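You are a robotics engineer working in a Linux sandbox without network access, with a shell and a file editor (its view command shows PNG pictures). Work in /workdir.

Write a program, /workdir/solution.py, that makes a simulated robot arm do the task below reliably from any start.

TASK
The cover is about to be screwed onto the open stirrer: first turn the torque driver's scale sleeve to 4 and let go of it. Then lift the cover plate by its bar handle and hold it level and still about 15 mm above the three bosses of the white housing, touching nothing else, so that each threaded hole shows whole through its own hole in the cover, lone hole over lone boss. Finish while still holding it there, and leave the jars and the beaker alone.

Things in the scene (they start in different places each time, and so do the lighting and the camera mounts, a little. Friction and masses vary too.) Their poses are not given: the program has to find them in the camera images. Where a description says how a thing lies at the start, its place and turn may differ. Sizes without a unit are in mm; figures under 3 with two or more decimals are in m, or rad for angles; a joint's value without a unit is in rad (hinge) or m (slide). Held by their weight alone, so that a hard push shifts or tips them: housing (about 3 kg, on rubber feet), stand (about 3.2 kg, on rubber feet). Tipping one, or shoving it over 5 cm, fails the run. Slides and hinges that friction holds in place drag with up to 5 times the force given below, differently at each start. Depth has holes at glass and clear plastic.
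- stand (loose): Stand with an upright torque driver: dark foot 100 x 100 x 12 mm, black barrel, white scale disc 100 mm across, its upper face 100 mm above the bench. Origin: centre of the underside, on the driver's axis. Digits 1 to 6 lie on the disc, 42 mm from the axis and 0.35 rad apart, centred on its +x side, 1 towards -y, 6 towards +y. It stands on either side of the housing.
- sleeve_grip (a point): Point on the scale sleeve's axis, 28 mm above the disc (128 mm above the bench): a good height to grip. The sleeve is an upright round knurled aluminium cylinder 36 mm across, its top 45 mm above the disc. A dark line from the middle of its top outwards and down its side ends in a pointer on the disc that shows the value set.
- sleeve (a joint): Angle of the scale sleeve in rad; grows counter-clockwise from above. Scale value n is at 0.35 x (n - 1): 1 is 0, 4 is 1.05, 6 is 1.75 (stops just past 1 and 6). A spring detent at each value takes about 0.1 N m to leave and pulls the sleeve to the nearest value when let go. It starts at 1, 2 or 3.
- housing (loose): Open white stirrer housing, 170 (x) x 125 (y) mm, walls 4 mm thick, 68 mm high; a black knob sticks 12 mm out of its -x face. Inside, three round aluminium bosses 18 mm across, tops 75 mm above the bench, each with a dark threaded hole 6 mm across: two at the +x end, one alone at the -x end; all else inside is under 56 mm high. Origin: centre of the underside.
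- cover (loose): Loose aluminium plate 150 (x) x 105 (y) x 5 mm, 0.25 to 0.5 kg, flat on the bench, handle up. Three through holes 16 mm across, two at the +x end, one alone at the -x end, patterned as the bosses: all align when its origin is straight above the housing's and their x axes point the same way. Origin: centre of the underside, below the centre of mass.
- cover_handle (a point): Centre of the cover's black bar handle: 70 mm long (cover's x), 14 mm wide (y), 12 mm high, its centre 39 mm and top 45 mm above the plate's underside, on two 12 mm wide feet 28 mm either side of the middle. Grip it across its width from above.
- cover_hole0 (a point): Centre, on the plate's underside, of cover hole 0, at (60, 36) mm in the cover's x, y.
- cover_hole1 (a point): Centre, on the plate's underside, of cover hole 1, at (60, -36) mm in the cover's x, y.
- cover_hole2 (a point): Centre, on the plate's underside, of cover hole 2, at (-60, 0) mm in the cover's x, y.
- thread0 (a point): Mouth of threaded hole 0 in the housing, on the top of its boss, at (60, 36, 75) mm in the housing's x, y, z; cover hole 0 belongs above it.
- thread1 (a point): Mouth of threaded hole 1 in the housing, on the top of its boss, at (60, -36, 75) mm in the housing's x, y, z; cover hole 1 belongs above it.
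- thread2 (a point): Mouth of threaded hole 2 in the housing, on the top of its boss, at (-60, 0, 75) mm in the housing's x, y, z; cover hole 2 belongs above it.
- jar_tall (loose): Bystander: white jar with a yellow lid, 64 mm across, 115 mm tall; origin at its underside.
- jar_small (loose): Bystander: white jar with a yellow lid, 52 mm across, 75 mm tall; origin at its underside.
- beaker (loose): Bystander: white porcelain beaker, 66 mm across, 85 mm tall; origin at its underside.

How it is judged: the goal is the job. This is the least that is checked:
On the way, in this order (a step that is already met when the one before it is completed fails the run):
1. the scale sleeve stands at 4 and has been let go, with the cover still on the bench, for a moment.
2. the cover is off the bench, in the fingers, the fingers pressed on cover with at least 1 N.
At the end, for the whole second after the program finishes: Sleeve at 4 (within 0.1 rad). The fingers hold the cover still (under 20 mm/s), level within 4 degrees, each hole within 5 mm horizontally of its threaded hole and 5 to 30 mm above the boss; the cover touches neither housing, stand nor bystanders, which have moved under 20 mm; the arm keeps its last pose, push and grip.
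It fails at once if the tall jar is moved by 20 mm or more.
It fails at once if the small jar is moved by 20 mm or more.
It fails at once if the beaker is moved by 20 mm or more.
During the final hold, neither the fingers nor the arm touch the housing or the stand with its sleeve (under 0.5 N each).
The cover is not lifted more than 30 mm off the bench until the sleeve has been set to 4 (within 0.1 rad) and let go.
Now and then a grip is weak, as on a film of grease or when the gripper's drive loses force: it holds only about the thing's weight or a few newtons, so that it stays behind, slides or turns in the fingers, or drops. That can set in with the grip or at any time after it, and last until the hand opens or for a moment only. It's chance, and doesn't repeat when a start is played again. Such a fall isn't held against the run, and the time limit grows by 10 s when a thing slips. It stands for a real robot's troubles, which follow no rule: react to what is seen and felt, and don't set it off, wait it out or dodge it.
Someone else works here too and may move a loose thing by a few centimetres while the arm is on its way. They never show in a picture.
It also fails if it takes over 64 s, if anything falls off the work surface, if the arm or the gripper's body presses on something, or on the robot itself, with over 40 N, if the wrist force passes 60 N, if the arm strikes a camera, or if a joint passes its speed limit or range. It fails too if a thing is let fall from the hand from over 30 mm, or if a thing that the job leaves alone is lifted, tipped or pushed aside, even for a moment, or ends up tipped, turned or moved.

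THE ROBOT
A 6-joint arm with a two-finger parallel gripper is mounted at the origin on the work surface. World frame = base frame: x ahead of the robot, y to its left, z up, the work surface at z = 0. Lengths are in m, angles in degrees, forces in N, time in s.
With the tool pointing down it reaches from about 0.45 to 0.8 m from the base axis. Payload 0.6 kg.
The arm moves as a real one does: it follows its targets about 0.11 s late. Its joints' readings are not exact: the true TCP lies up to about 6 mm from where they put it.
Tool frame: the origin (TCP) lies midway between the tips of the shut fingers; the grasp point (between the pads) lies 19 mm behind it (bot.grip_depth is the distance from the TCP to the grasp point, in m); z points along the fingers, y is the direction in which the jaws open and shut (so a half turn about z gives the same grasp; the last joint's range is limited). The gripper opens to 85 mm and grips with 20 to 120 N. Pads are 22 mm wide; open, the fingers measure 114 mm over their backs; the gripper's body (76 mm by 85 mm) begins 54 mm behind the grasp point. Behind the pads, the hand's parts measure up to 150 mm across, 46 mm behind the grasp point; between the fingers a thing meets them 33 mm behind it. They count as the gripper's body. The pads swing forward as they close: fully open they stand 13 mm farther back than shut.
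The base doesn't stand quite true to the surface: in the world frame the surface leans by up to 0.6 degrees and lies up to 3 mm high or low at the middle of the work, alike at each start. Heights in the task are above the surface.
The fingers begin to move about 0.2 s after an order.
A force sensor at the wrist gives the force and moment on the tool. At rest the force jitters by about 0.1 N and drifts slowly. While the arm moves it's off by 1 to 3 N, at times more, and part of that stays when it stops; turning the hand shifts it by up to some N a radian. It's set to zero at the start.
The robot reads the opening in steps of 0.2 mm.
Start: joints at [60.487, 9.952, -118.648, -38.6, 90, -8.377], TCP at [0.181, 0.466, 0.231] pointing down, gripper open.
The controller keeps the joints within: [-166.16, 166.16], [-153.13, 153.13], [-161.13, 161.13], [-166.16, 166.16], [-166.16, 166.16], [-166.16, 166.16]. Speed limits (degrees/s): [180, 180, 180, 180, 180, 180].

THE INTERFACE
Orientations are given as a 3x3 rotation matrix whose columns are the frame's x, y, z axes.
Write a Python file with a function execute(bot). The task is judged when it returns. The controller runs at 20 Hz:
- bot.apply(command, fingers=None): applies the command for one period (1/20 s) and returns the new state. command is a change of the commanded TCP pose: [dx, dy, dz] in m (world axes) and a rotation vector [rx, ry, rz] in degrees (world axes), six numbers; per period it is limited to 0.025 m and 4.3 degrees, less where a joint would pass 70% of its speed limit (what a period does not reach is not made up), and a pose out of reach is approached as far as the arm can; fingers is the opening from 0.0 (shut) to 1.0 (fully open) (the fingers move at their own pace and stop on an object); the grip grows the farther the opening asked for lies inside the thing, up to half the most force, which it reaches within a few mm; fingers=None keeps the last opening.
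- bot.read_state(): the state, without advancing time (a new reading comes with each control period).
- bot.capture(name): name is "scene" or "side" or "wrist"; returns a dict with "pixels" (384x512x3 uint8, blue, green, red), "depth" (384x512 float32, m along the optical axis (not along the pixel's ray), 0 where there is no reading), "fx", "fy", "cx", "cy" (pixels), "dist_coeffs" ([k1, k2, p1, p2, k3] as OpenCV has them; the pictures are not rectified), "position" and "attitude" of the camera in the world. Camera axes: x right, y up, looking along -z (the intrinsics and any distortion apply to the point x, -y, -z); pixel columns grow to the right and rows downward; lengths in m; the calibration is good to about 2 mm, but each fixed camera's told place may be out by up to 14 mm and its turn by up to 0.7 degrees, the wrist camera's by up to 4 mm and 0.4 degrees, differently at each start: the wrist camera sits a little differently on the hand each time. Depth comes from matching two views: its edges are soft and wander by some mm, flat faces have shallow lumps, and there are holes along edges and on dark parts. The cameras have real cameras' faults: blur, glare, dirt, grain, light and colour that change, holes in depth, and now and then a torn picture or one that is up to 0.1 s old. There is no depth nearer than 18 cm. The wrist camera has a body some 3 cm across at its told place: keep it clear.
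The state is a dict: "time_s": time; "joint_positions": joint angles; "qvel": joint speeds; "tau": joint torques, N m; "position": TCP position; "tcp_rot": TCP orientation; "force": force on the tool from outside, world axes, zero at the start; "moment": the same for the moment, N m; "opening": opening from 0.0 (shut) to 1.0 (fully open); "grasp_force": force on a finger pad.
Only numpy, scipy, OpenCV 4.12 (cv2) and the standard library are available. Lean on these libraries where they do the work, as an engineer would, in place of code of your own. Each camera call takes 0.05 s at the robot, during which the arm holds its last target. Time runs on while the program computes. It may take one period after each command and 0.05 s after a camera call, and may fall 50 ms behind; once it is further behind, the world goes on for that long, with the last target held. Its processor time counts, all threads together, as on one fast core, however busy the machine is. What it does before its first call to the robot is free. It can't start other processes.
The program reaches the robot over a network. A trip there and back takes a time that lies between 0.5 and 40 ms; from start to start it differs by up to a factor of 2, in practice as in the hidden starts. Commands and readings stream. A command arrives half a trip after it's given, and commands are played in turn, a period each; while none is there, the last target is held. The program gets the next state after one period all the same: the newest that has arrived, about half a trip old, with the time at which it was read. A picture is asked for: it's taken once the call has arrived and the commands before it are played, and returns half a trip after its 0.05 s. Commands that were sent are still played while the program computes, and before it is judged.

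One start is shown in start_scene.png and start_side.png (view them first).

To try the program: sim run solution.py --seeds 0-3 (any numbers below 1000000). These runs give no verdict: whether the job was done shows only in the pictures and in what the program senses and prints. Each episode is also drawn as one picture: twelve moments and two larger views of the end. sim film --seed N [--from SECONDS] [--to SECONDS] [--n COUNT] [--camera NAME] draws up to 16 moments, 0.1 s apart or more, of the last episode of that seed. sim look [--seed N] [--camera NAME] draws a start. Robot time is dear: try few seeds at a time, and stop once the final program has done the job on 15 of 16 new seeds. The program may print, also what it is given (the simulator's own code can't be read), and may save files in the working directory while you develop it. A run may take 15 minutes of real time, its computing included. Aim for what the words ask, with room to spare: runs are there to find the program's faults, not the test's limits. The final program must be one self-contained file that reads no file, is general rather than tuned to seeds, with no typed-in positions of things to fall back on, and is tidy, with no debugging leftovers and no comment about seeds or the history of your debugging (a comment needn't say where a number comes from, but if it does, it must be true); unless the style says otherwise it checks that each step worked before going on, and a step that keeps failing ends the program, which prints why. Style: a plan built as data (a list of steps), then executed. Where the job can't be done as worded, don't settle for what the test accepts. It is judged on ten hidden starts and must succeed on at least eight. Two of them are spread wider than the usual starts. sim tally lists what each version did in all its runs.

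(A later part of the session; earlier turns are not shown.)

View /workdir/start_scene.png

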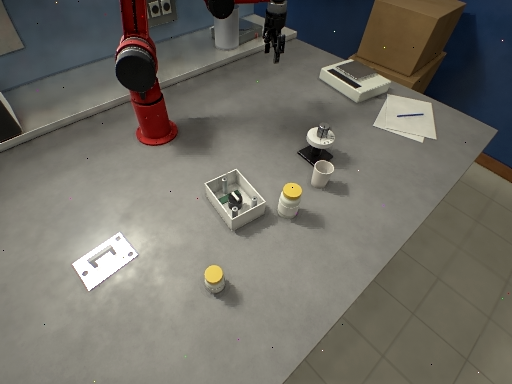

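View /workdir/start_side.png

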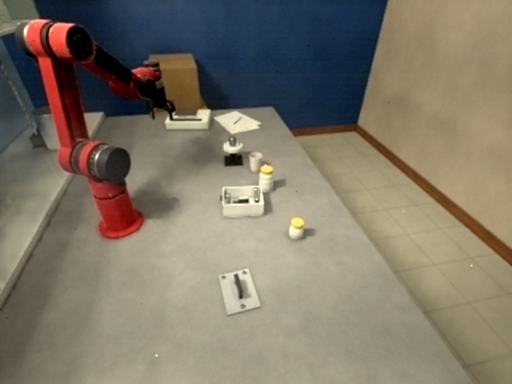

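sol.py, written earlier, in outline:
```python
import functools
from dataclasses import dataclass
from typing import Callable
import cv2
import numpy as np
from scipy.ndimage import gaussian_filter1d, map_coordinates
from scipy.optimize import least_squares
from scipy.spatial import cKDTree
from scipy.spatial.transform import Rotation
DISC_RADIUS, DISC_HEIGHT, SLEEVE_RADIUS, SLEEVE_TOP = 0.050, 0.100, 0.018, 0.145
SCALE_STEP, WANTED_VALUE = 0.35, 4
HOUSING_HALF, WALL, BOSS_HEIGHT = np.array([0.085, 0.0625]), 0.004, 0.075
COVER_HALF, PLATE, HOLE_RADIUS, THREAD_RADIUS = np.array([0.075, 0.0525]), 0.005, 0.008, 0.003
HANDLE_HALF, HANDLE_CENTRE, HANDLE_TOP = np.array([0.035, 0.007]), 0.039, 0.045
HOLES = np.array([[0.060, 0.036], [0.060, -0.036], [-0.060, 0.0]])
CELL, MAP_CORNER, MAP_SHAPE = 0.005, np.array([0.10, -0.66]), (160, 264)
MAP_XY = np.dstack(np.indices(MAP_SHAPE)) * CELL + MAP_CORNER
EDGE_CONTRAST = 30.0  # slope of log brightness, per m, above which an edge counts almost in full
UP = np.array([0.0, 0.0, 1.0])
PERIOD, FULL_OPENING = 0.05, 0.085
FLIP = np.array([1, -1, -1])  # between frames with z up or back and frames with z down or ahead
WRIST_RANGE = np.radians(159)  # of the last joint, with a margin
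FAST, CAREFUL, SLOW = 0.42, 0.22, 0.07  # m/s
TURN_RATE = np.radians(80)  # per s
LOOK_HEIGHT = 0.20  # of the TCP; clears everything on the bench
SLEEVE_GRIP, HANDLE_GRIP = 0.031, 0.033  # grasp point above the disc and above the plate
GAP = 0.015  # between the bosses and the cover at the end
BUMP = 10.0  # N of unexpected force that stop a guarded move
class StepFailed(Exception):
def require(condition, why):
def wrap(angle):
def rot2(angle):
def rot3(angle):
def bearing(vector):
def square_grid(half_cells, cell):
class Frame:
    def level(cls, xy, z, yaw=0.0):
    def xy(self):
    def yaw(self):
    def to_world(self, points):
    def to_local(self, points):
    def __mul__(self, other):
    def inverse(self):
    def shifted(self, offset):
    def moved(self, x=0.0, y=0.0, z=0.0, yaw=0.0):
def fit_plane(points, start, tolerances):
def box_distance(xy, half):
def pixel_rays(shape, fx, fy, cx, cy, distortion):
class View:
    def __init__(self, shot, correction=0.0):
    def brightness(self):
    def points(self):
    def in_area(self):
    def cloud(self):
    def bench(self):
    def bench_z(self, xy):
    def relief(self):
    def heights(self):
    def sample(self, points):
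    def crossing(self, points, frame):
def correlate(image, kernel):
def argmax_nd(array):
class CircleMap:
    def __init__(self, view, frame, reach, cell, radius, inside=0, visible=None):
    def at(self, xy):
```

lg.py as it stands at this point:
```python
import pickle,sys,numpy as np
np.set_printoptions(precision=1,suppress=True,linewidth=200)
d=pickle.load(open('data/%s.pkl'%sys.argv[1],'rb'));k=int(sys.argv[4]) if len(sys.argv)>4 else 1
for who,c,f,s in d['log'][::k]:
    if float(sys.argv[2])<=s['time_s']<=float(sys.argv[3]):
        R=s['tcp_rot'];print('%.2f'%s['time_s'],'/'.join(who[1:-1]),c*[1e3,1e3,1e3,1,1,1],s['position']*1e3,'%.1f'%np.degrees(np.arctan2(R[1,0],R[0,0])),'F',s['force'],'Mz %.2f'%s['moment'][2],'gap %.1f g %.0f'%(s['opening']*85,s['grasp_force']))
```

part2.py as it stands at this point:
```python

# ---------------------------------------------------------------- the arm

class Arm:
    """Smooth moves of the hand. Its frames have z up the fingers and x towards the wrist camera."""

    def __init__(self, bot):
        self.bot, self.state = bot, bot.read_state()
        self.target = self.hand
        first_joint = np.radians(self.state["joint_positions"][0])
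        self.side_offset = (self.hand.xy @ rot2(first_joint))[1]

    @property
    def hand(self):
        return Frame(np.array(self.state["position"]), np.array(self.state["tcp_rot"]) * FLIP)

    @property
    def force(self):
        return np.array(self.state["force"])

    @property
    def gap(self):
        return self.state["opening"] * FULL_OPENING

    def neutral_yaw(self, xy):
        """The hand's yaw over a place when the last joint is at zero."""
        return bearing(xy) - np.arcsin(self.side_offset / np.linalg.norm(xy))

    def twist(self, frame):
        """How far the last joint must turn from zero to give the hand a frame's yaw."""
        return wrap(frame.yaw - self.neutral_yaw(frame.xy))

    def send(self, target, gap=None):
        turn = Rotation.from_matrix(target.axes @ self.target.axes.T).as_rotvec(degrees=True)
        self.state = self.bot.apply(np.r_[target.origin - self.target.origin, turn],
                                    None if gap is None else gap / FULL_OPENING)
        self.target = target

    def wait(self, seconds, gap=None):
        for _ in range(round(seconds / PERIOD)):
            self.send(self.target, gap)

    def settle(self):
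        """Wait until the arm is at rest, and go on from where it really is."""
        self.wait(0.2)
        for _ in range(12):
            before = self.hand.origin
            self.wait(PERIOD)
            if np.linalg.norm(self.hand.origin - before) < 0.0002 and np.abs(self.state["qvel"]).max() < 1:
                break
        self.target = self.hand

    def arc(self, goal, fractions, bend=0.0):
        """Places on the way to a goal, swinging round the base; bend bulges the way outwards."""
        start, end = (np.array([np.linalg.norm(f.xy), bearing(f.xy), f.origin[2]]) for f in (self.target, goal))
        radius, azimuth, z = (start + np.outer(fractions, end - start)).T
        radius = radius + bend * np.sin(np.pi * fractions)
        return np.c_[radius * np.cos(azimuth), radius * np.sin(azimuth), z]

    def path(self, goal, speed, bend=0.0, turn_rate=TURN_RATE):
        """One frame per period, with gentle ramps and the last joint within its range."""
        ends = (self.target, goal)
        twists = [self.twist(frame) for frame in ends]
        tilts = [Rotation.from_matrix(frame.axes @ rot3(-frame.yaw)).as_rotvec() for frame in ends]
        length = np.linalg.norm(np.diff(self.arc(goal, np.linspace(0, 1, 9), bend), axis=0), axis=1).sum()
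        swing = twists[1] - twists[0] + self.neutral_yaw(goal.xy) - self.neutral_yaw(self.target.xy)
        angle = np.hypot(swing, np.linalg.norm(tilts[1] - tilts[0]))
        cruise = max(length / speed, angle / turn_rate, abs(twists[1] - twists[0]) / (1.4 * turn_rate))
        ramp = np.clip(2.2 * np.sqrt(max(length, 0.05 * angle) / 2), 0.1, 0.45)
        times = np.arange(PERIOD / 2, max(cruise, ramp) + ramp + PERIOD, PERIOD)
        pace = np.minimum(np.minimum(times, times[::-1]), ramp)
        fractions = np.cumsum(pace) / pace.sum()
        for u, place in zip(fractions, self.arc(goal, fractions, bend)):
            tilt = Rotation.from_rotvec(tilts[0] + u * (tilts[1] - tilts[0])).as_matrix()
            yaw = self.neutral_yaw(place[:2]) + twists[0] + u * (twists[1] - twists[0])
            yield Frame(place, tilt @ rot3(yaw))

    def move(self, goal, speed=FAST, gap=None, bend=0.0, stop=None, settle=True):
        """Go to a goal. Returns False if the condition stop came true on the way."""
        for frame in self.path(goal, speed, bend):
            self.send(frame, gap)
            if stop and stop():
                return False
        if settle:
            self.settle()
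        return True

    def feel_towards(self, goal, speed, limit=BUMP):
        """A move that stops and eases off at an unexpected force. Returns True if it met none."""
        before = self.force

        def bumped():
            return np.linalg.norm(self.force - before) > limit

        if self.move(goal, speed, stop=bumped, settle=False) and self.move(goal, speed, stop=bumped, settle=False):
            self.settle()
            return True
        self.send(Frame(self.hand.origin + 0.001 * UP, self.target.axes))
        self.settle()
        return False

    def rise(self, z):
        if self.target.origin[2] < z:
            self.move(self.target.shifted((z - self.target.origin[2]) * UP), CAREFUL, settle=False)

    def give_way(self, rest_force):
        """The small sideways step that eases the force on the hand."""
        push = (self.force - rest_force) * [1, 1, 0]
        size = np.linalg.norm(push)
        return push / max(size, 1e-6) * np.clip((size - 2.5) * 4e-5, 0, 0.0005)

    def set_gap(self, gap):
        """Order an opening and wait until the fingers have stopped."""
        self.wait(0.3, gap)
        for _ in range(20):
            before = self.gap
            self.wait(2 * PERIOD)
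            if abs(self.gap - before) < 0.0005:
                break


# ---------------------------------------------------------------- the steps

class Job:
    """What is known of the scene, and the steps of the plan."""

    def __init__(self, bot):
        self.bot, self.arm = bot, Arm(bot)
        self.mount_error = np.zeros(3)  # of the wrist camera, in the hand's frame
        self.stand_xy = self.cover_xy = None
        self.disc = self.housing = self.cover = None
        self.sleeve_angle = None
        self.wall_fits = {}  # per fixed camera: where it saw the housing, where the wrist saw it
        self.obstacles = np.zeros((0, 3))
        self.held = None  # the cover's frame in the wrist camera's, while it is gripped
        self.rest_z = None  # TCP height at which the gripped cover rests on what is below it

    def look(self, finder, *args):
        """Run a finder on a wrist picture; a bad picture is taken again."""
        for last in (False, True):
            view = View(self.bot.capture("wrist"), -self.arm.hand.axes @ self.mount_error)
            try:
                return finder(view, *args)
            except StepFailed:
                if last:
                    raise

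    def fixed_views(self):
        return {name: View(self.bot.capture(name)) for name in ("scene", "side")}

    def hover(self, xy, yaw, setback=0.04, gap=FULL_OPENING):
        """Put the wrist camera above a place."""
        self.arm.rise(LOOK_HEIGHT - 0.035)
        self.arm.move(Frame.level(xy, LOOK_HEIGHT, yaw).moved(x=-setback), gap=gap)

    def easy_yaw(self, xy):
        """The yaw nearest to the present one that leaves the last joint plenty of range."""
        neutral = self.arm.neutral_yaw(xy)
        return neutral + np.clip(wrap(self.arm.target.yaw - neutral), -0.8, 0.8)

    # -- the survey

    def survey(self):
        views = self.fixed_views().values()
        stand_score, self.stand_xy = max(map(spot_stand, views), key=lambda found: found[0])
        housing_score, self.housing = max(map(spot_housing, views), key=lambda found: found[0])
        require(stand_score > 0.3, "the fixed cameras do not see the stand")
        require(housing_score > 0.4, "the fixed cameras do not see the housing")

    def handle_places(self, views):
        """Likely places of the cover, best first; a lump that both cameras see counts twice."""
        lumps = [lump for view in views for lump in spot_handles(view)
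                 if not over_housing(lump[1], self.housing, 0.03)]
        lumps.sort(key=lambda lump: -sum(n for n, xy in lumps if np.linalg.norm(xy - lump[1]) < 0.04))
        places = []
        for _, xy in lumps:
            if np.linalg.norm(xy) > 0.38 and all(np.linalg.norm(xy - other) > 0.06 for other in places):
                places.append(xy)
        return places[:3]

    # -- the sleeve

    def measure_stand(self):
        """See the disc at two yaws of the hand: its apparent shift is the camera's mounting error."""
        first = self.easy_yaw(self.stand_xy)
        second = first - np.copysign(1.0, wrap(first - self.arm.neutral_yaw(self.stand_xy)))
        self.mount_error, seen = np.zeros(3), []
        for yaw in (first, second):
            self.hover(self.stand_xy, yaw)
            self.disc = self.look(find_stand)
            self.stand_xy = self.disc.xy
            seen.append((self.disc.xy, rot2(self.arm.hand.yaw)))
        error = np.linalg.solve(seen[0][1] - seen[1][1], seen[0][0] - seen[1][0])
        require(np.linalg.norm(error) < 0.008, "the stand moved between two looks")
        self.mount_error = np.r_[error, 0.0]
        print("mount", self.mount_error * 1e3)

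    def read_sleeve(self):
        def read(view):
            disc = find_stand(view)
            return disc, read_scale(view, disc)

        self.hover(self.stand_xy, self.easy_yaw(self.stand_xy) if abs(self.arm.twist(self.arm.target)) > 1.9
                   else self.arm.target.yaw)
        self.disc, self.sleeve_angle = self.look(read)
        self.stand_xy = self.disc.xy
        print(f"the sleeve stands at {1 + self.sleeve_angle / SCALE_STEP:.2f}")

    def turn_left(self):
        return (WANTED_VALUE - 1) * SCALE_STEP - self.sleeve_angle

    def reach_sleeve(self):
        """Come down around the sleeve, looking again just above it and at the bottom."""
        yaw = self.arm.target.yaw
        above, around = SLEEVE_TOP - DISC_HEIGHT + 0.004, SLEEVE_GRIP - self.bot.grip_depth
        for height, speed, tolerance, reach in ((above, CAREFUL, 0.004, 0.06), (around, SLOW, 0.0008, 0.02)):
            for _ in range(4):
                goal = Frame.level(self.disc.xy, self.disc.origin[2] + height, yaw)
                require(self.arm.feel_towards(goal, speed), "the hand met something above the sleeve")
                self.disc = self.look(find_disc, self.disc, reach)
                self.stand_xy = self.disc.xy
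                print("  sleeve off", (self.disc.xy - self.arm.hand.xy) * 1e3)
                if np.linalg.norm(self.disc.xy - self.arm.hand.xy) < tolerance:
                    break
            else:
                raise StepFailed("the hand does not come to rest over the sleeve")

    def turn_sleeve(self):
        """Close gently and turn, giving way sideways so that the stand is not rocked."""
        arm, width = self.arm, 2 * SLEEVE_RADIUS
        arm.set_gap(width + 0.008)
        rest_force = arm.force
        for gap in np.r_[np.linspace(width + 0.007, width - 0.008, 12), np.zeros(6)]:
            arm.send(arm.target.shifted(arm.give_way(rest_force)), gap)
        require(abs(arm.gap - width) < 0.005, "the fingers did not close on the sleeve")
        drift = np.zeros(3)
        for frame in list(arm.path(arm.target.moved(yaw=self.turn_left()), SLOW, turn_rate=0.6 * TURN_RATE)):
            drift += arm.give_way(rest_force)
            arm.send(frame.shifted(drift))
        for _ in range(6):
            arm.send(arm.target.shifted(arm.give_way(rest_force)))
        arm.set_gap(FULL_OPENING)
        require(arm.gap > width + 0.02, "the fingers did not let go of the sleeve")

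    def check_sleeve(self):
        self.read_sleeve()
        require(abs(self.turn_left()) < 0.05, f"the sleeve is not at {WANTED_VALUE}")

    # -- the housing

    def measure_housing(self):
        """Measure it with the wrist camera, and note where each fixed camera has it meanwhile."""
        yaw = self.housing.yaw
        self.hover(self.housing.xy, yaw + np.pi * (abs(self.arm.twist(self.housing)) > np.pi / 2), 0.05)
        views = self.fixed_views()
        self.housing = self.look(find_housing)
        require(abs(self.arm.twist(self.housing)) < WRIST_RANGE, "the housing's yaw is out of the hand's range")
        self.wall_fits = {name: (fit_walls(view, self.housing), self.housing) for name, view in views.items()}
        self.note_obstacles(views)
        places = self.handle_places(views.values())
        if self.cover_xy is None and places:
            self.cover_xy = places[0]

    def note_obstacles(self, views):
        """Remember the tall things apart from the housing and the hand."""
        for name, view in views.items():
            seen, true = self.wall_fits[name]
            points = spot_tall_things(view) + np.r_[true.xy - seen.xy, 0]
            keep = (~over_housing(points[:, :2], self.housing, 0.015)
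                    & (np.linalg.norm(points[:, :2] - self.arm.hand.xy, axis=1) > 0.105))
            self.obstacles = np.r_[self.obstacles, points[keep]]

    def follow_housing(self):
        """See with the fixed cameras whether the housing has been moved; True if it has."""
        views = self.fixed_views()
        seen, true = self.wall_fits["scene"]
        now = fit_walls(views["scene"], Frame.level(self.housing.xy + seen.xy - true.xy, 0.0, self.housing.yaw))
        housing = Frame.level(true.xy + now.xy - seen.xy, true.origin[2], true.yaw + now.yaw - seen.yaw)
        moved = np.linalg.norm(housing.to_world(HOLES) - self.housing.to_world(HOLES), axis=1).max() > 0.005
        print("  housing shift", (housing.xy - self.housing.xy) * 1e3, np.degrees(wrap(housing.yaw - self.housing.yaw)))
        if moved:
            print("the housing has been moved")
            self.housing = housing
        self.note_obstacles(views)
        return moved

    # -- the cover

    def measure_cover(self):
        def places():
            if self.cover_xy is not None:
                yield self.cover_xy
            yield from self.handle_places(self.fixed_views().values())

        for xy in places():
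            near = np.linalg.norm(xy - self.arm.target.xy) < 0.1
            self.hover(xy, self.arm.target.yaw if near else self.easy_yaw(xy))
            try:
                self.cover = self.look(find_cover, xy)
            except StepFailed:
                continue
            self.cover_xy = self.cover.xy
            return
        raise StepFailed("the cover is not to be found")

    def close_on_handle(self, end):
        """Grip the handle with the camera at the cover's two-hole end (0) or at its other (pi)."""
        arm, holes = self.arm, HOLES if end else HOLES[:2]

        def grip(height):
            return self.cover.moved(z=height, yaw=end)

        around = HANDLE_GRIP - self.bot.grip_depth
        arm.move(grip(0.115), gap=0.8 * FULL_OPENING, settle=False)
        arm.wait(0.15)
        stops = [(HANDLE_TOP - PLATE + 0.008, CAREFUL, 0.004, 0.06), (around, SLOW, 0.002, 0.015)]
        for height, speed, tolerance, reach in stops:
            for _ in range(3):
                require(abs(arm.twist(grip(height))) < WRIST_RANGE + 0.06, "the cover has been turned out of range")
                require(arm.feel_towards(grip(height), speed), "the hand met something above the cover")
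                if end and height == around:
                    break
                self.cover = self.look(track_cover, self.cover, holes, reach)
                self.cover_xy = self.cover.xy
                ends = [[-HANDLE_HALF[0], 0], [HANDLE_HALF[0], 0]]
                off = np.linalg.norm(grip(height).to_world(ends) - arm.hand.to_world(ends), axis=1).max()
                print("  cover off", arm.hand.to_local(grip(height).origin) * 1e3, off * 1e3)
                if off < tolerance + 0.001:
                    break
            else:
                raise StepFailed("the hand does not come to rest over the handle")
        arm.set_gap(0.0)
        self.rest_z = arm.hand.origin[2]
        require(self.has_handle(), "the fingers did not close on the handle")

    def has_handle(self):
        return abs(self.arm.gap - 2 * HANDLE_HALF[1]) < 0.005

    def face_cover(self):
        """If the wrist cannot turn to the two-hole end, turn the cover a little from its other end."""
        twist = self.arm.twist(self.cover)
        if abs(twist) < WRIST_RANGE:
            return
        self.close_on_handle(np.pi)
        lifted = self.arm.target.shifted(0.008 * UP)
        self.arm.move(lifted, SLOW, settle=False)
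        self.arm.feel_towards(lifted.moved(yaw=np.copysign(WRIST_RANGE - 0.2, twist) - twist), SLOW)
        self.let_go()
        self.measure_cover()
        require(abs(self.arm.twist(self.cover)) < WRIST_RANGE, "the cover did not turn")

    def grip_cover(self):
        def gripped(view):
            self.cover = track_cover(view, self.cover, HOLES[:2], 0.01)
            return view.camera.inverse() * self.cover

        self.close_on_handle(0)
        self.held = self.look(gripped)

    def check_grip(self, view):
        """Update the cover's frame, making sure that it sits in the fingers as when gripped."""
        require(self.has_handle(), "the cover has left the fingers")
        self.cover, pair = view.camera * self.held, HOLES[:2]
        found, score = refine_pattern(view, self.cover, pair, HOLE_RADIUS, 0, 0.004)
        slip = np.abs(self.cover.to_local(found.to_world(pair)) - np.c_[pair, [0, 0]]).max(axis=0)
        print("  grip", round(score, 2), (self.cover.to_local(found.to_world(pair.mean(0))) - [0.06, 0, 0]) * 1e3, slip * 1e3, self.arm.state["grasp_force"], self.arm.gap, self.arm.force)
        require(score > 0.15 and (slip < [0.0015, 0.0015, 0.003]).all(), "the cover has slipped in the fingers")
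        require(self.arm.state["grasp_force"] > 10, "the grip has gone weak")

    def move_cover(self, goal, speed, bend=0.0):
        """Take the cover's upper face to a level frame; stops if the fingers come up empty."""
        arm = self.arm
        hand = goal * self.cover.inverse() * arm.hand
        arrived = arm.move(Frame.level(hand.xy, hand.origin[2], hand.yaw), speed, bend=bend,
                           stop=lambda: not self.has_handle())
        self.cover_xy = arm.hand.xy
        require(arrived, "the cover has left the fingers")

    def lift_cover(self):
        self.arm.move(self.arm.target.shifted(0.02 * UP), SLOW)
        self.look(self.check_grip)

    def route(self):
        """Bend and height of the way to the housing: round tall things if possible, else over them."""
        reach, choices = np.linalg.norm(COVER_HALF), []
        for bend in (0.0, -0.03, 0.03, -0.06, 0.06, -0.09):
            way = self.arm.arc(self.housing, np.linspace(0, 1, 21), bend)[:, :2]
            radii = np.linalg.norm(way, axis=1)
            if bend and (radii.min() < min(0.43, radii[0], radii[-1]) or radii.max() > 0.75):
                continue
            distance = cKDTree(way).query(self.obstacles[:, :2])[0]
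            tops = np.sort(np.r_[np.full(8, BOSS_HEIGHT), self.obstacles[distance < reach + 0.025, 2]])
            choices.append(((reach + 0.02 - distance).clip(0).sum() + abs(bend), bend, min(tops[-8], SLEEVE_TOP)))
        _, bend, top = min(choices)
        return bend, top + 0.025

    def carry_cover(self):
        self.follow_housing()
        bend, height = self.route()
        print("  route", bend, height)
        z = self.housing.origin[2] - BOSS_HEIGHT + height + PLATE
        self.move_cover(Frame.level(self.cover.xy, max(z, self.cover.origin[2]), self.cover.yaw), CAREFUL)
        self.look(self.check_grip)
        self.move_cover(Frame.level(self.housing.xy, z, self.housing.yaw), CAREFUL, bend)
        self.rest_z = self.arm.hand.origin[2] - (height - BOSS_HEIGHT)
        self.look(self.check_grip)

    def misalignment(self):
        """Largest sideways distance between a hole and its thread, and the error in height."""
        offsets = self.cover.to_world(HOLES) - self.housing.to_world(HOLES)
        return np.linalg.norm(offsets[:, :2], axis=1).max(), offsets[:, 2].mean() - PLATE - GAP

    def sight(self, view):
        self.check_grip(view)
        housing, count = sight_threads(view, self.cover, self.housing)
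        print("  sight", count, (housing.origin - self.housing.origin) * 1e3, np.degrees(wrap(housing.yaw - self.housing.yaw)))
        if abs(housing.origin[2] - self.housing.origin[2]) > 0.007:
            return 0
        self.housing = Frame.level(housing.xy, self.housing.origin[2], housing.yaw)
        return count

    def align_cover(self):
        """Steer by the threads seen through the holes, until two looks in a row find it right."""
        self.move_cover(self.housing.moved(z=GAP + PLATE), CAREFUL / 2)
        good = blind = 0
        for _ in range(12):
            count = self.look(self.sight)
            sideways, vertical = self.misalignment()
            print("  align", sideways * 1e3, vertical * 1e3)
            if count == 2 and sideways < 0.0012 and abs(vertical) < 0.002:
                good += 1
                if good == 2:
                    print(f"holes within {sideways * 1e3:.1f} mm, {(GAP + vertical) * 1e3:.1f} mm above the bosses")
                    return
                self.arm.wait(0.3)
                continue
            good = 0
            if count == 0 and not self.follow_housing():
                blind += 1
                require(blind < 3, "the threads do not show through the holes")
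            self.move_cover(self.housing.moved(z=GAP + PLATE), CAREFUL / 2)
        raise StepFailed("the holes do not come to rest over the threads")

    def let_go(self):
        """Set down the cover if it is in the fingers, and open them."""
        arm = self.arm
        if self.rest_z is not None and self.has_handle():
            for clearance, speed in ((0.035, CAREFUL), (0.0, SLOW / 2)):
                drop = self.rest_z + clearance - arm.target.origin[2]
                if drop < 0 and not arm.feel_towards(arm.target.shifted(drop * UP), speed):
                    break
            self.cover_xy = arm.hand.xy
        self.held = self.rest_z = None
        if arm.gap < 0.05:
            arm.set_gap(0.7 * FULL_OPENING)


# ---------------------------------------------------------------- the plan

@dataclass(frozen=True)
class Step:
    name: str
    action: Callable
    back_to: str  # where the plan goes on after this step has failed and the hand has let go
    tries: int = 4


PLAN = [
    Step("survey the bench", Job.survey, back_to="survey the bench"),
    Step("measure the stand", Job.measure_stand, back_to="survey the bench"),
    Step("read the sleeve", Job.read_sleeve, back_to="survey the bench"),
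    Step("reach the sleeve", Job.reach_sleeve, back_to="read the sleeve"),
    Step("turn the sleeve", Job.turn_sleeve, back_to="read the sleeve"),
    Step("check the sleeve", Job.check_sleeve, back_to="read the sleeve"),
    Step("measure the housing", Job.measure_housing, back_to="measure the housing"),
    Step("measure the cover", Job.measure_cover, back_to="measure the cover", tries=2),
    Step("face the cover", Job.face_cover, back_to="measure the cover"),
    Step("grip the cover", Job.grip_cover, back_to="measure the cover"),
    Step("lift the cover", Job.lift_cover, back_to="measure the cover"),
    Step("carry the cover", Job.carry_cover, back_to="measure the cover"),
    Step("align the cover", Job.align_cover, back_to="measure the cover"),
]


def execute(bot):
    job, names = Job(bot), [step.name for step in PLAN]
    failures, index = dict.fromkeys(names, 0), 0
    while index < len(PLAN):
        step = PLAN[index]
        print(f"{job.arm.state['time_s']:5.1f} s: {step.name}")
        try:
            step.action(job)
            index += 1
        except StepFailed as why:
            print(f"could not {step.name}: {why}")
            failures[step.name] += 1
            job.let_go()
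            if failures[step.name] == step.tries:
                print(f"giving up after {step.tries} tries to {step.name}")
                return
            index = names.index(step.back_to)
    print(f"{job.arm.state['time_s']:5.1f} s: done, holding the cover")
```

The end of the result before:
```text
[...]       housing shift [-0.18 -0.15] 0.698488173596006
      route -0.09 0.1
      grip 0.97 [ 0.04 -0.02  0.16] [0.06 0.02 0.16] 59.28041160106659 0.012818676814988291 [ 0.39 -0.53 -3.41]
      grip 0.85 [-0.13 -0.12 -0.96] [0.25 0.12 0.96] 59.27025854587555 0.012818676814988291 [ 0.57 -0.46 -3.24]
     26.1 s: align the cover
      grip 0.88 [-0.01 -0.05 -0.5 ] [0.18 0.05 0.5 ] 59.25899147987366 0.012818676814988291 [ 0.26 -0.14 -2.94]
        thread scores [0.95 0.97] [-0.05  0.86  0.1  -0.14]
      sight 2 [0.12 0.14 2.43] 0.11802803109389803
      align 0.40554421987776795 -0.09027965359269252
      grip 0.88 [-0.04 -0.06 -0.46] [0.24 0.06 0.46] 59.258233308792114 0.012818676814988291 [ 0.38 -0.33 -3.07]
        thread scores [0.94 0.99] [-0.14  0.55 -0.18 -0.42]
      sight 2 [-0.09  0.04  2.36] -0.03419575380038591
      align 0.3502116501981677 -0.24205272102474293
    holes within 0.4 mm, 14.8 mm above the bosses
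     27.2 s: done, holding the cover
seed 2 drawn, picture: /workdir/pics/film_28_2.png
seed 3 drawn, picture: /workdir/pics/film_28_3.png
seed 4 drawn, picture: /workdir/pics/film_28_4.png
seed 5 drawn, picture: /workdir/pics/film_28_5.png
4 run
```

```bash
cd /workdir; cat > crops.py <<'E'
import pickle,sys,cv2,numpy as np
rows=[]
for f in sys.argv[1:]:
    d=pickle.load(open('data/%s.pkl'%f,'rb'))
    S=[x for x in d['shots'] if x[1]=='wrist'];pick=[x for x in S if x[0][0]=='carry_cover'][-1:]+S[-1:]
    r=[]
    for who,n,c,s in pick:
        im=c['pixels'][55:165,100:390];im=(255*(im/255.)**.6).astype(np.uint8);im=cv2.resize(im,None,fx=3.4,fy=3.4,interpolation=cv2.INTER_CUBIC);cv2.putText(im,f,(3,14),0,.6,(0,0,255),2);r.append(im)
    rows.append(np.hstack(r))
cv2.imwrite('m.png',np.vstack(rows))
E
python3 crops.py a_01 a_02 a_03 a_04 a_05
```

View /workdir/m.png

View /workdir/pics/film_28_4.png

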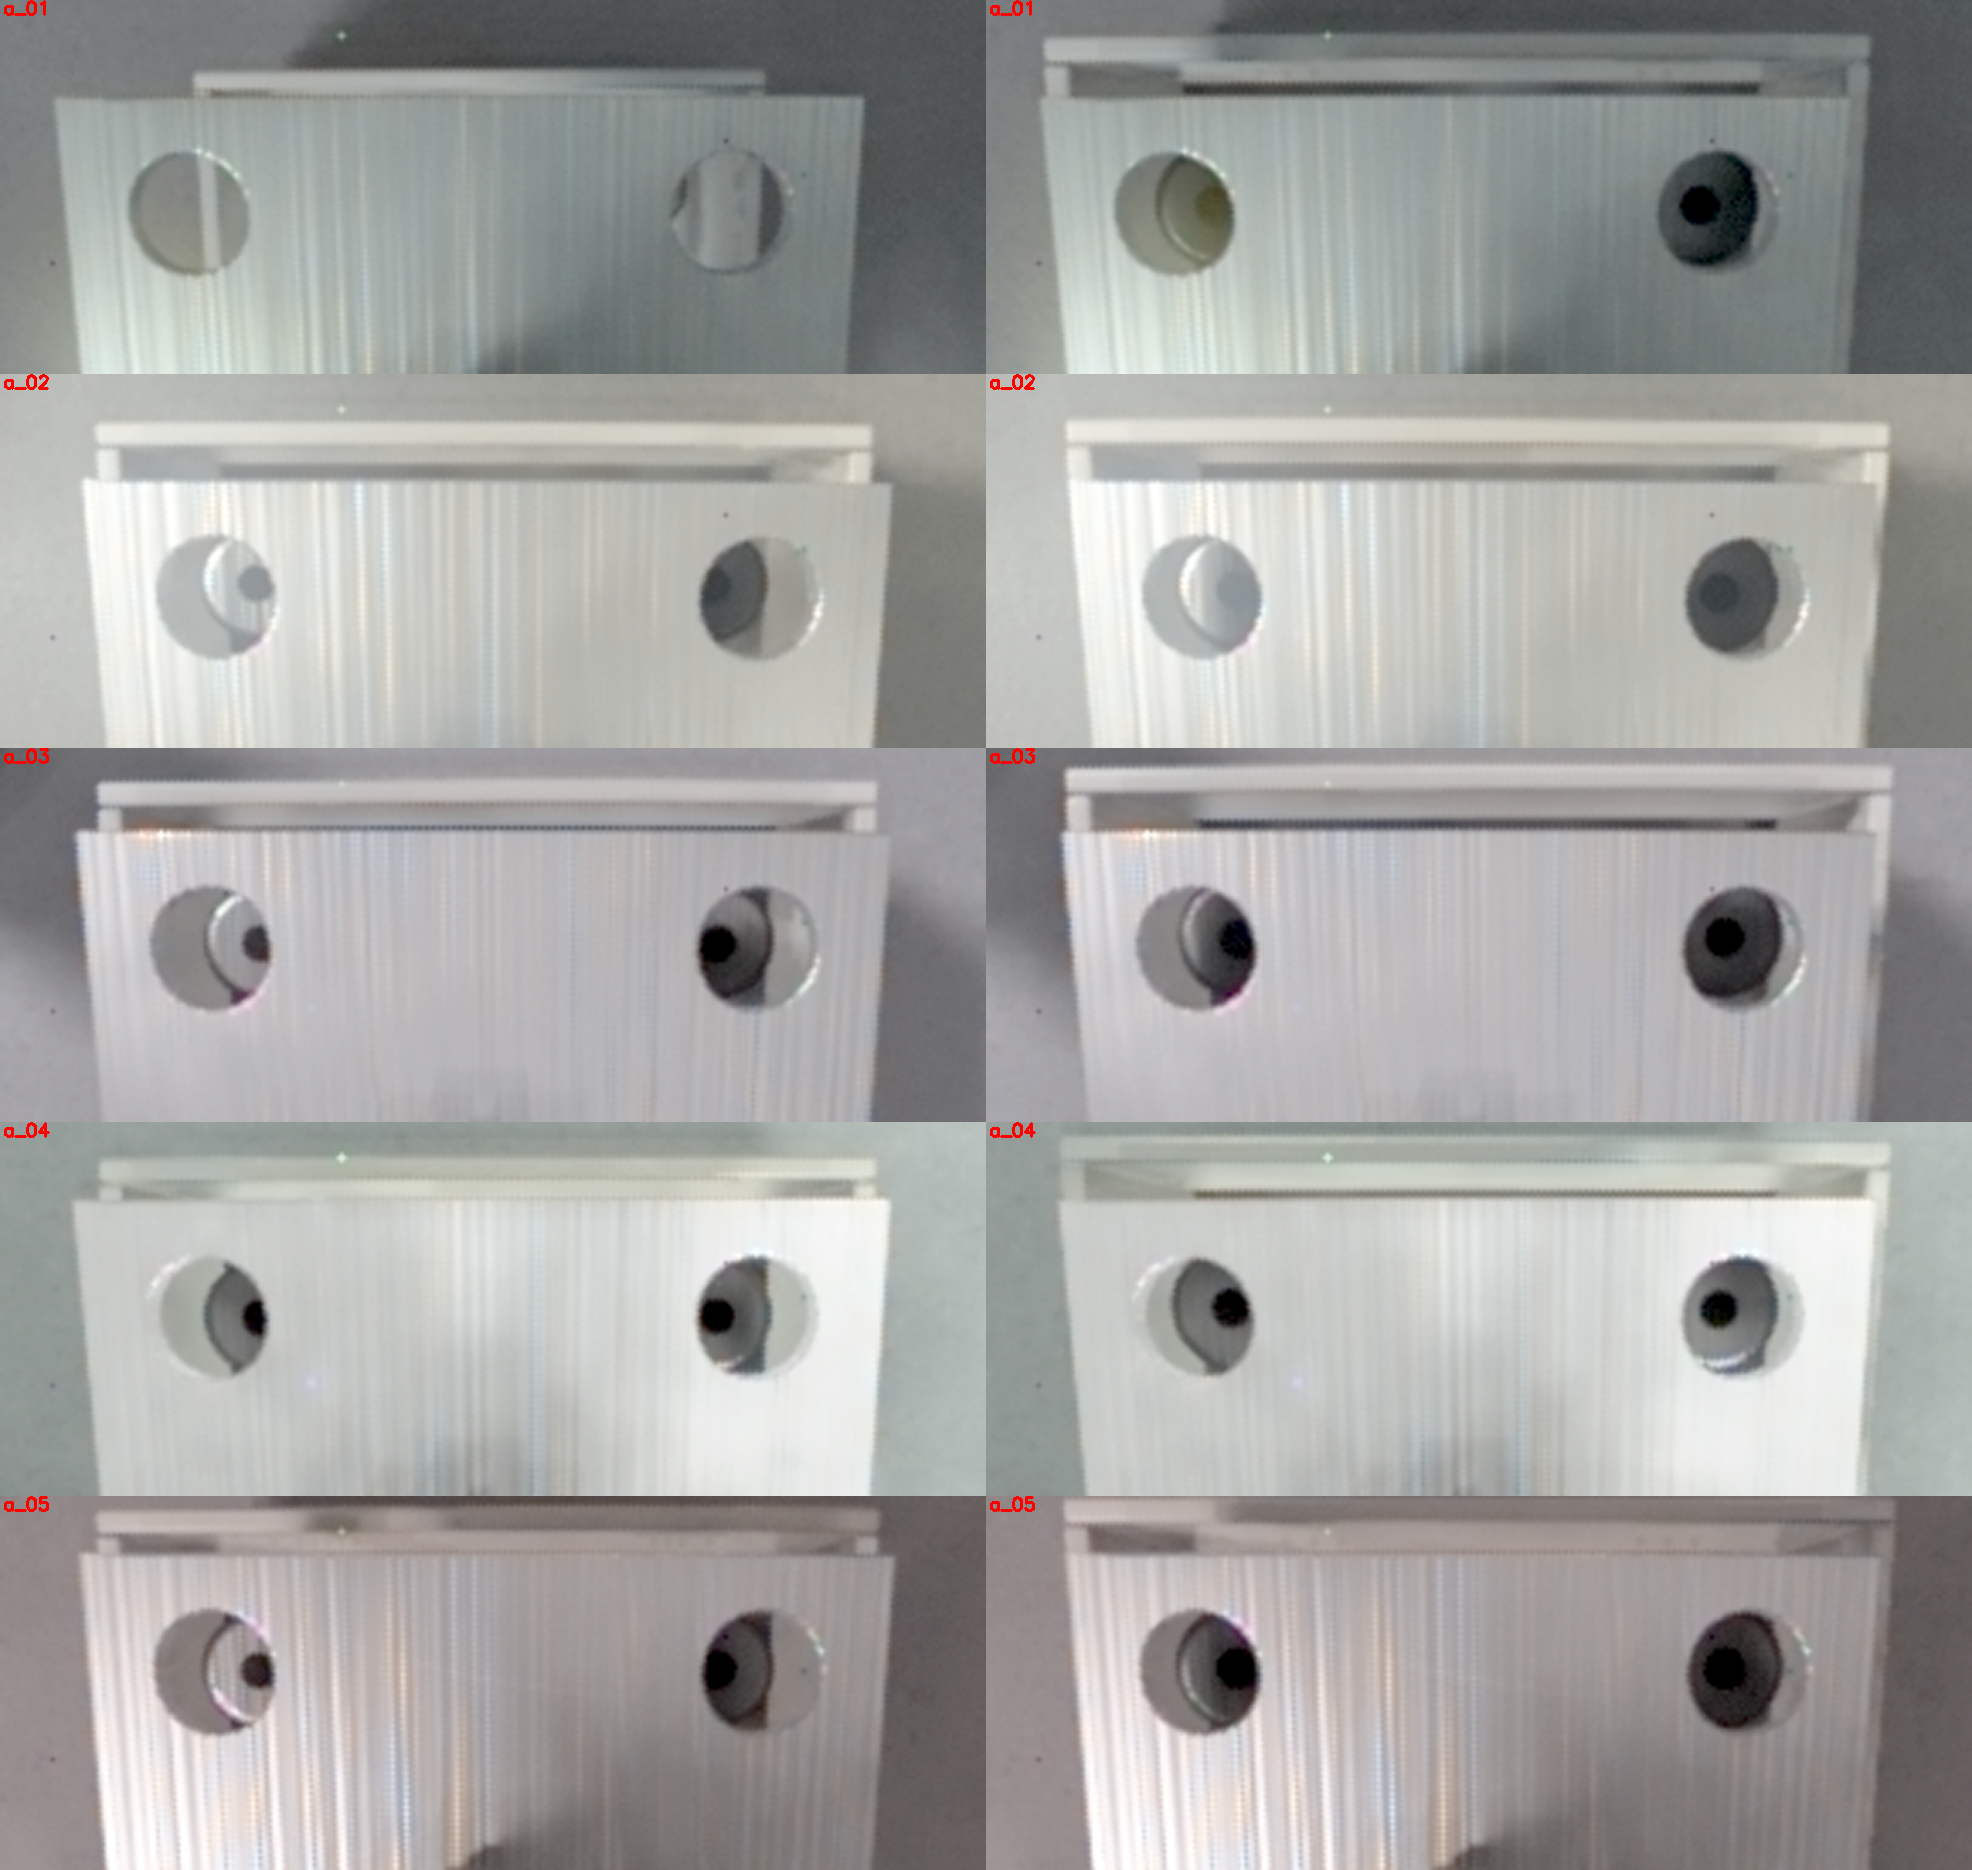

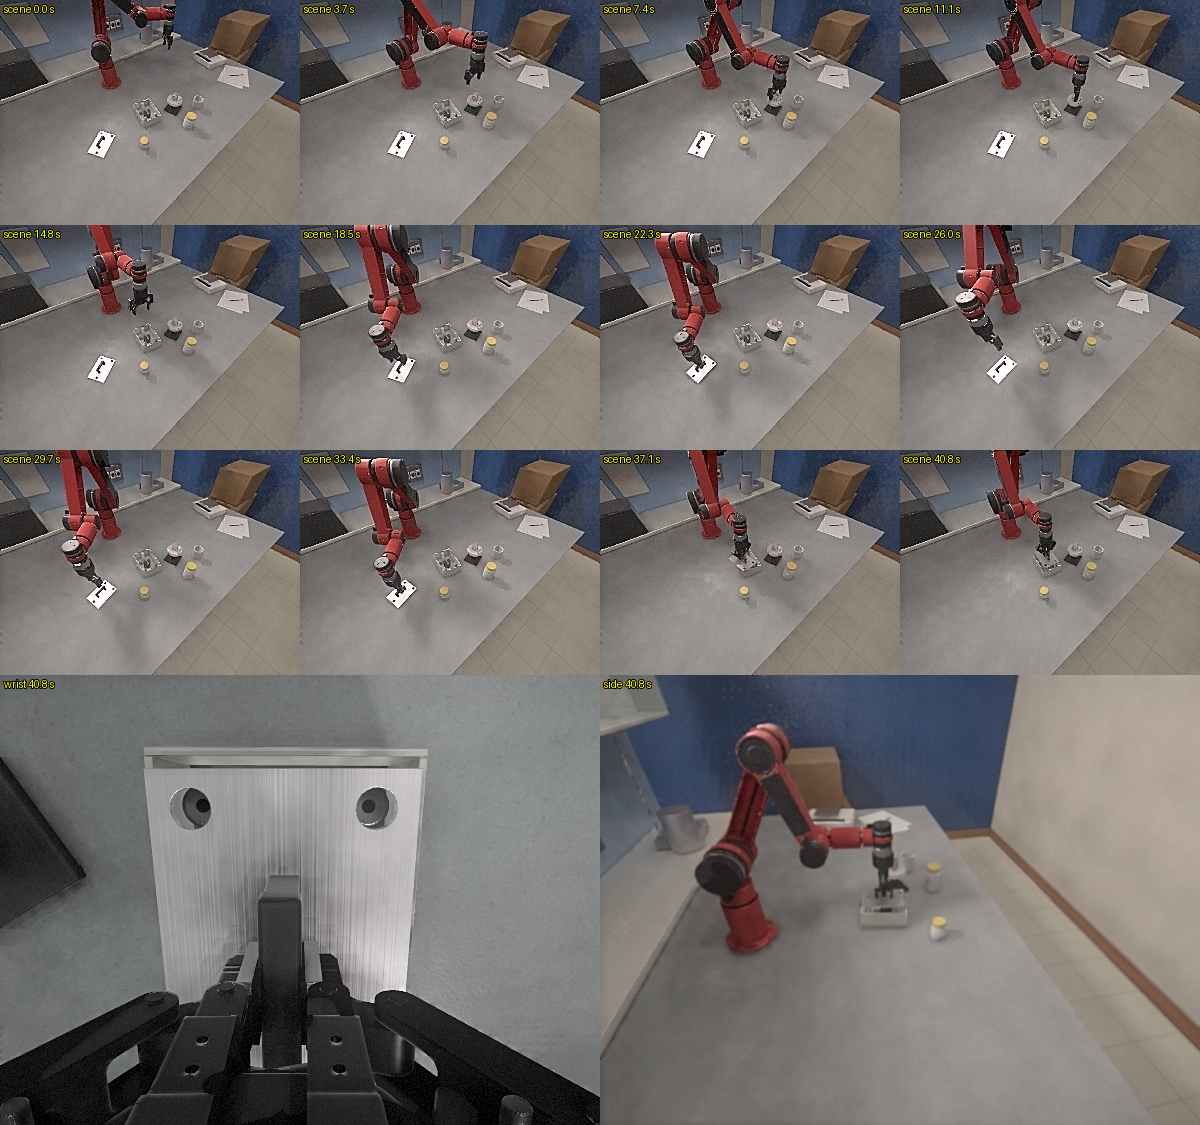

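```bash
cd /workdir; cat > replay.py <<'E'
import pickle,numpy as np
class Replay:
    def __init__(s,f):
        d=pickle.load(open('data/%s.pkl'%f,'rb'));s.shots=list(d['shots']);s.log=list(d['log']);s.grip_depth=.0187
E
cat > t5.py <<'E'
import sol,pickle,sys,io,contextlib
from sol import *
np.set_printoptions(precision=2,suppress=True,linewidth=200)
def refine2(view,frame,within,cut):
    P=HOLES[:2];peaks=[]
    for p in P:
        f=frame.moved(*p);eye=f.to_local(view.camera.origin)[:2];u=eye/np.linalg.norm(eye)
        vis=(lambda pts:f.to_local(pts)[...,:2]@u>-cut) if cut<1 else None
        peaks.append(CircleMap(view,f,within,.0004,HOLE_RADIUS,0,vis).peak(within=within))
    return fit_pattern(view,frame,P,P+[xy for xy,_ in peaks])[0],min(s for _,s in peaks)
for f in sys.argv[1:]:
    d=pickle.load(open('data/%s.pkl'%f,'rb'));S=[x for x in d['shots'] if x[1]=='wrist']
    i=max(k for k,x in enumerate(S) if x[0][0]=='grip_cover')
    v=View(S[i][2]);st=S[i][3];hand=Frame(st['position'],st['tcp_rot']*FLIP)
    with contextlib.redirect_stdout(io.StringIO()): c=track_cover(v,hand.moved(z=-.0143),HOLES[:2],.012)
    print(f)
    for cut in(9,.003,.001):
        c0=refine2(v,c,.003,cut)[0];held=v.camera.inverse()*c0;out=[]
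        for x in S[i+1:]:
            w=View(x[2]);cv=w.camera*held;g,s=refine2(w,cv,.004,cut);out.append('%.2f %s'%(s,(cv.to_local(g.to_world([.06,0]))-[.06,0,0])*1e3))
        print('  cut',cut,' | '.join(out))
    ns=[]
    for x in S[i+2:]:
        w=View(x[2]);n=np.r_[-w.bench[:2],1];h=x[3]['tcp_rot']*FLIP;ns.append(np.degrees((n@h)[:2]))
    print('  bench normal in hand',np.array(ns).ravel())
    w=View(S[-1][2]);cv=w.camera*held;hs=cv.moved(z=-.02);pair=HOLES[:2]
    def th(points):
        rims=[w.crossing(points,cv.moved(z=z))[...,None,:] for z in(0,-PLATE)]
        return np.max([np.linalg.norm(r-pair,axis=-1).min(axis=-1) for r in rims],axis=0)<HOLE_RADIUS-.0006
    for r in(.0024,.0027,.003):
        o=[]
        for h in pair:
            m=CircleMap(w,hs.moved(*h),.016,.0004,r,-1,th);xy,s=m.peak();far=np.linalg.norm(square_grid(m.half,m.cell)-xy,axis=2)>.003
            o.append('%s %.2f (2nd %.2f)'%(xy*1e3,s,m.score[far].max()))
        print('  r',r,o)
E
python3 t5.py a_01 a_02 a_03 a_04 a_05
```

```text
a_01
  cut 9 0.98 [ 0.    0.13 -0.39] | 0.94 [0.02 0.02 0.28] | 0.70 [ 0.01  0.2  -1.12] | 0.90 [-0.16 -0.09 -0.02] | 0.90 [-0.16 -0.1  -0.04]
  cut 0.003 0.60 [ 0.02  0.05 -0.17] | 0.58 [ 0.02 -0.    0.39] | 0.41 [-0.03 -0.03 -0.76] | 0.60 [-0.17 -0.12 -0.63] | 0.60 [-0.18 -0.12 -0.63]
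  cut 0.001 0.53 [ 0.03  0.01 -0.06] | 0.51 [0.04 0.   0.24] | 0.35 [-0.03 -0.08 -0.75] | 0.52 [-0.17 -0.16 -0.52] | 0.52 [-0.17 -0.16 -0.53]
  bench normal in hand [-0.42 -0.14 -0.03 -0.45 -0.05 -0.31 -0.09 -0.29]
  r 0.0024 ['[0.32 0.18] 0.84 (2nd 0.39)', '[-0.18 -1.16] 0.98 (2nd 0.68)']
  r 0.0027 ['[0.11 0.3 ] 0.82 (2nd 0.37)', '[-0.19 -1.1 ] 0.99 (2nd 0.60)']
  r 0.003 ['[-0.23  0.4 ] 0.76 (2nd 0.40)', '[-0.15 -0.93] 0.98 (2nd 0.48)']
a_02
  cut 9 0.97 [ 0.01 -0.05 -0.39] | 0.89 [ 0.03 -0.1   0.07] | 0.89 [-0.04 -0.05 -0.84] | 0.92 [-0.02 -0.04 -0.65] | 0.92 [-0.03 -0.04 -0.64]
  cut 0.003 0.61 [ 0.05 -0.16 -0.32] | 0.56 [ 0.05 -0.11  0.02] | 0.55 [ 0.03 -0.16 -0.35] | 0.59 [ 0.01 -0.16 -0.25] | 0.59 [ 0.01 -0.16 -0.26]
  cut 0.001 0.52 [ 0.01 -0.15 -0.21] | 0.49 [ 0.05 -0.1  -0.01] | 0.46 [ 0.01 -0.13 -0.13] | 0.51 [-0.08 -0.09 -0.08] | 0.51 [-0.08 -0.09 -0.09]
  bench normal in hand [-0.45 -0.08 -0.11 -0.21 -0.07 -0.1  -0.1  -0.09]
  r 0.0024 ['[-0.72 -0.22] 0.73 (2nd 0.45)', '[-0.52 -0.65] 0.93 (2nd 0.44)']
  r 0.0027 ['[-0.69 -0.02] 0.80 (2nd 0.48)', '[-0.56 -0.56] 0.97 (2nd 0.51)']
  r 0.003 ['[-0.63  0.2 ] 0.78 (2nd 0.51)', '[-0.57 -0.47] 0.98 (2nd 0.52)']
a_03
  cut 9 0.96 [ 0.1   0.05 -0.2 ] | 0.87 [ 0.09 -0.07  0.07] | 0.90 [ 0.16  0.19 -0.52] | 0.93 [0.1  0.3  0.07] | 0.93 [0.09 0.3  0.08]
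  cut 0.003 0.61 [ 0.08  0.15 -0.35] | 0.53 [ 0.11 -0.04  0.05] | 0.55 [ 0.1   0.21 -0.76] | 0.59 [-0.03  0.31 -0.63] | 0.59 [-0.04  0.31 -0.63]
  cut 0.001 0.52 [ 0.    0.14 -0.33] | 0.48 [ 0.05 -0.06 -0.16] | 0.47 [ 0.02  0.22 -0.84] | 0.51 [-0.14  0.29 -0.52] | 0.51 [-0.14  0.29 -0.51]
  bench normal in hand [-0.29  0.22 -0.03 -0.49  0.07 -0.39  0.07 -0.39]
  r 0.0024 ['[0.15 0.08] 0.96 (2nd 0.61)', '[ 0.26 -1.15] 0.98 (2nd 0.53)']
  r 0.0027 ['[0.28 0.33] 0.94 (2nd 0.61)', '[ 0.24 -1.18] 0.99 (2nd 0.56)']
  r 0.003 ['[0.24 0.54] 0.92 (2nd 0.60)', '[ 0.26 -1.19] 0.99 (2nd 0.52)']
a_04
  cut 9 0.97 [ 0.    0.1  -0.33] | 0.93 [0.09 0.15 0.03] | 0.79 [-0.21 -0.44 -1.99] | 0.82 [-0.15 -0.44 -1.62] | 0.82 [-0.18 -0.43 -1.74] | 0.81 [-0.17 -0.43 -1.68]
  cut 0.003 0.61 [-0.02  0.09 -0.14] | 0.56 [0.07 0.13 0.42] | 0.57 [-0.2  -0.14 -1.2 ] | 0.57 [-0.15 -0.16 -0.78] | 0.58 [-0.17 -0.15 -0.84] | 0.58 [-0.16 -0.15 -0.81]
  cut 0.001 0.52 [ 0.07  0.08 -0.01] | 0.48 [0.16 0.12 0.5 ] | 0.51 [-0.15 -0.13 -0.96] | 0.51 [-0.13 -0.14 -0.62] | 0.51 [-0.15 -0.12 -0.7 ] | 0.51 [-0.15 -0.12 -0.69]
  bench normal in hand [-0.23  0.32  0.12 -0.4  -0.   -0.33  0.03 -0.32  0.06 -0.33]
  r 0.0024 ['[0.72 0.3 ] 0.99 (2nd 0.53)', '[ 0.31 -0.83] 1.00 (2nd 0.58)']
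  r 0.0027 ['[0.52 0.45] 0.98 (2nd 0.47)', '[ 0.25 -0.81] 1.00 (2nd 0.48)']
  r 0.003 ['[0.28 0.56] 0.95 (2nd 0.37)', '[ 0.17 -0.67] 0.99 (2nd 0.42)']
a_05
  cut 9 0.98 [ 0.04 -0.08 -0.32] | 0.97 [ 0.05 -0.04  0.28] | 0.85 [-0.13 -0.15 -0.85] | 0.88 [-0.   -0.08 -0.39] | 0.88 [-0.03 -0.08 -0.35]
  cut 0.003 0.61 [-0.01 -0.16 -0.32] | 0.59 [ 0.02 -0.08  0.46] | 0.57 [ 0.02 -0.21 -0.62] | 0.60 [ 0.08 -0.17 -0.34] | 0.60 [ 0.06 -0.17 -0.33]
  cut 0.001 0.53 [-0.02 -0.16 -0.36] | 0.52 [ 0.02 -0.1   0.3 ] | 0.49 [ 0.1  -0.21 -0.62] | 0.53 [ 0.06 -0.18 -0.33] | 0.53 [ 0.03 -0.17 -0.33]
  bench normal in hand [-0.15 -0.46  0.02 -0.19 -0.05 -0.17 -0.06 -0.15]
  r 0.0024 ['[ 0.33 -0.01] 0.96 (2nd 0.52)', '[ 0.02 -0.9 ] 0.92 (2nd 0.50)']
  r 0.0027 ['[0.3 0.2] 0.96 (2nd 0.56)', '[ 0.02 -0.93] 0.98 (2nd 0.53)']
  r 0.003 ['[0.18 0.43] 0.96 (2nd 0.62)', '[ 0.05 -0.95] 0.99 (2nd 0.57)']
```

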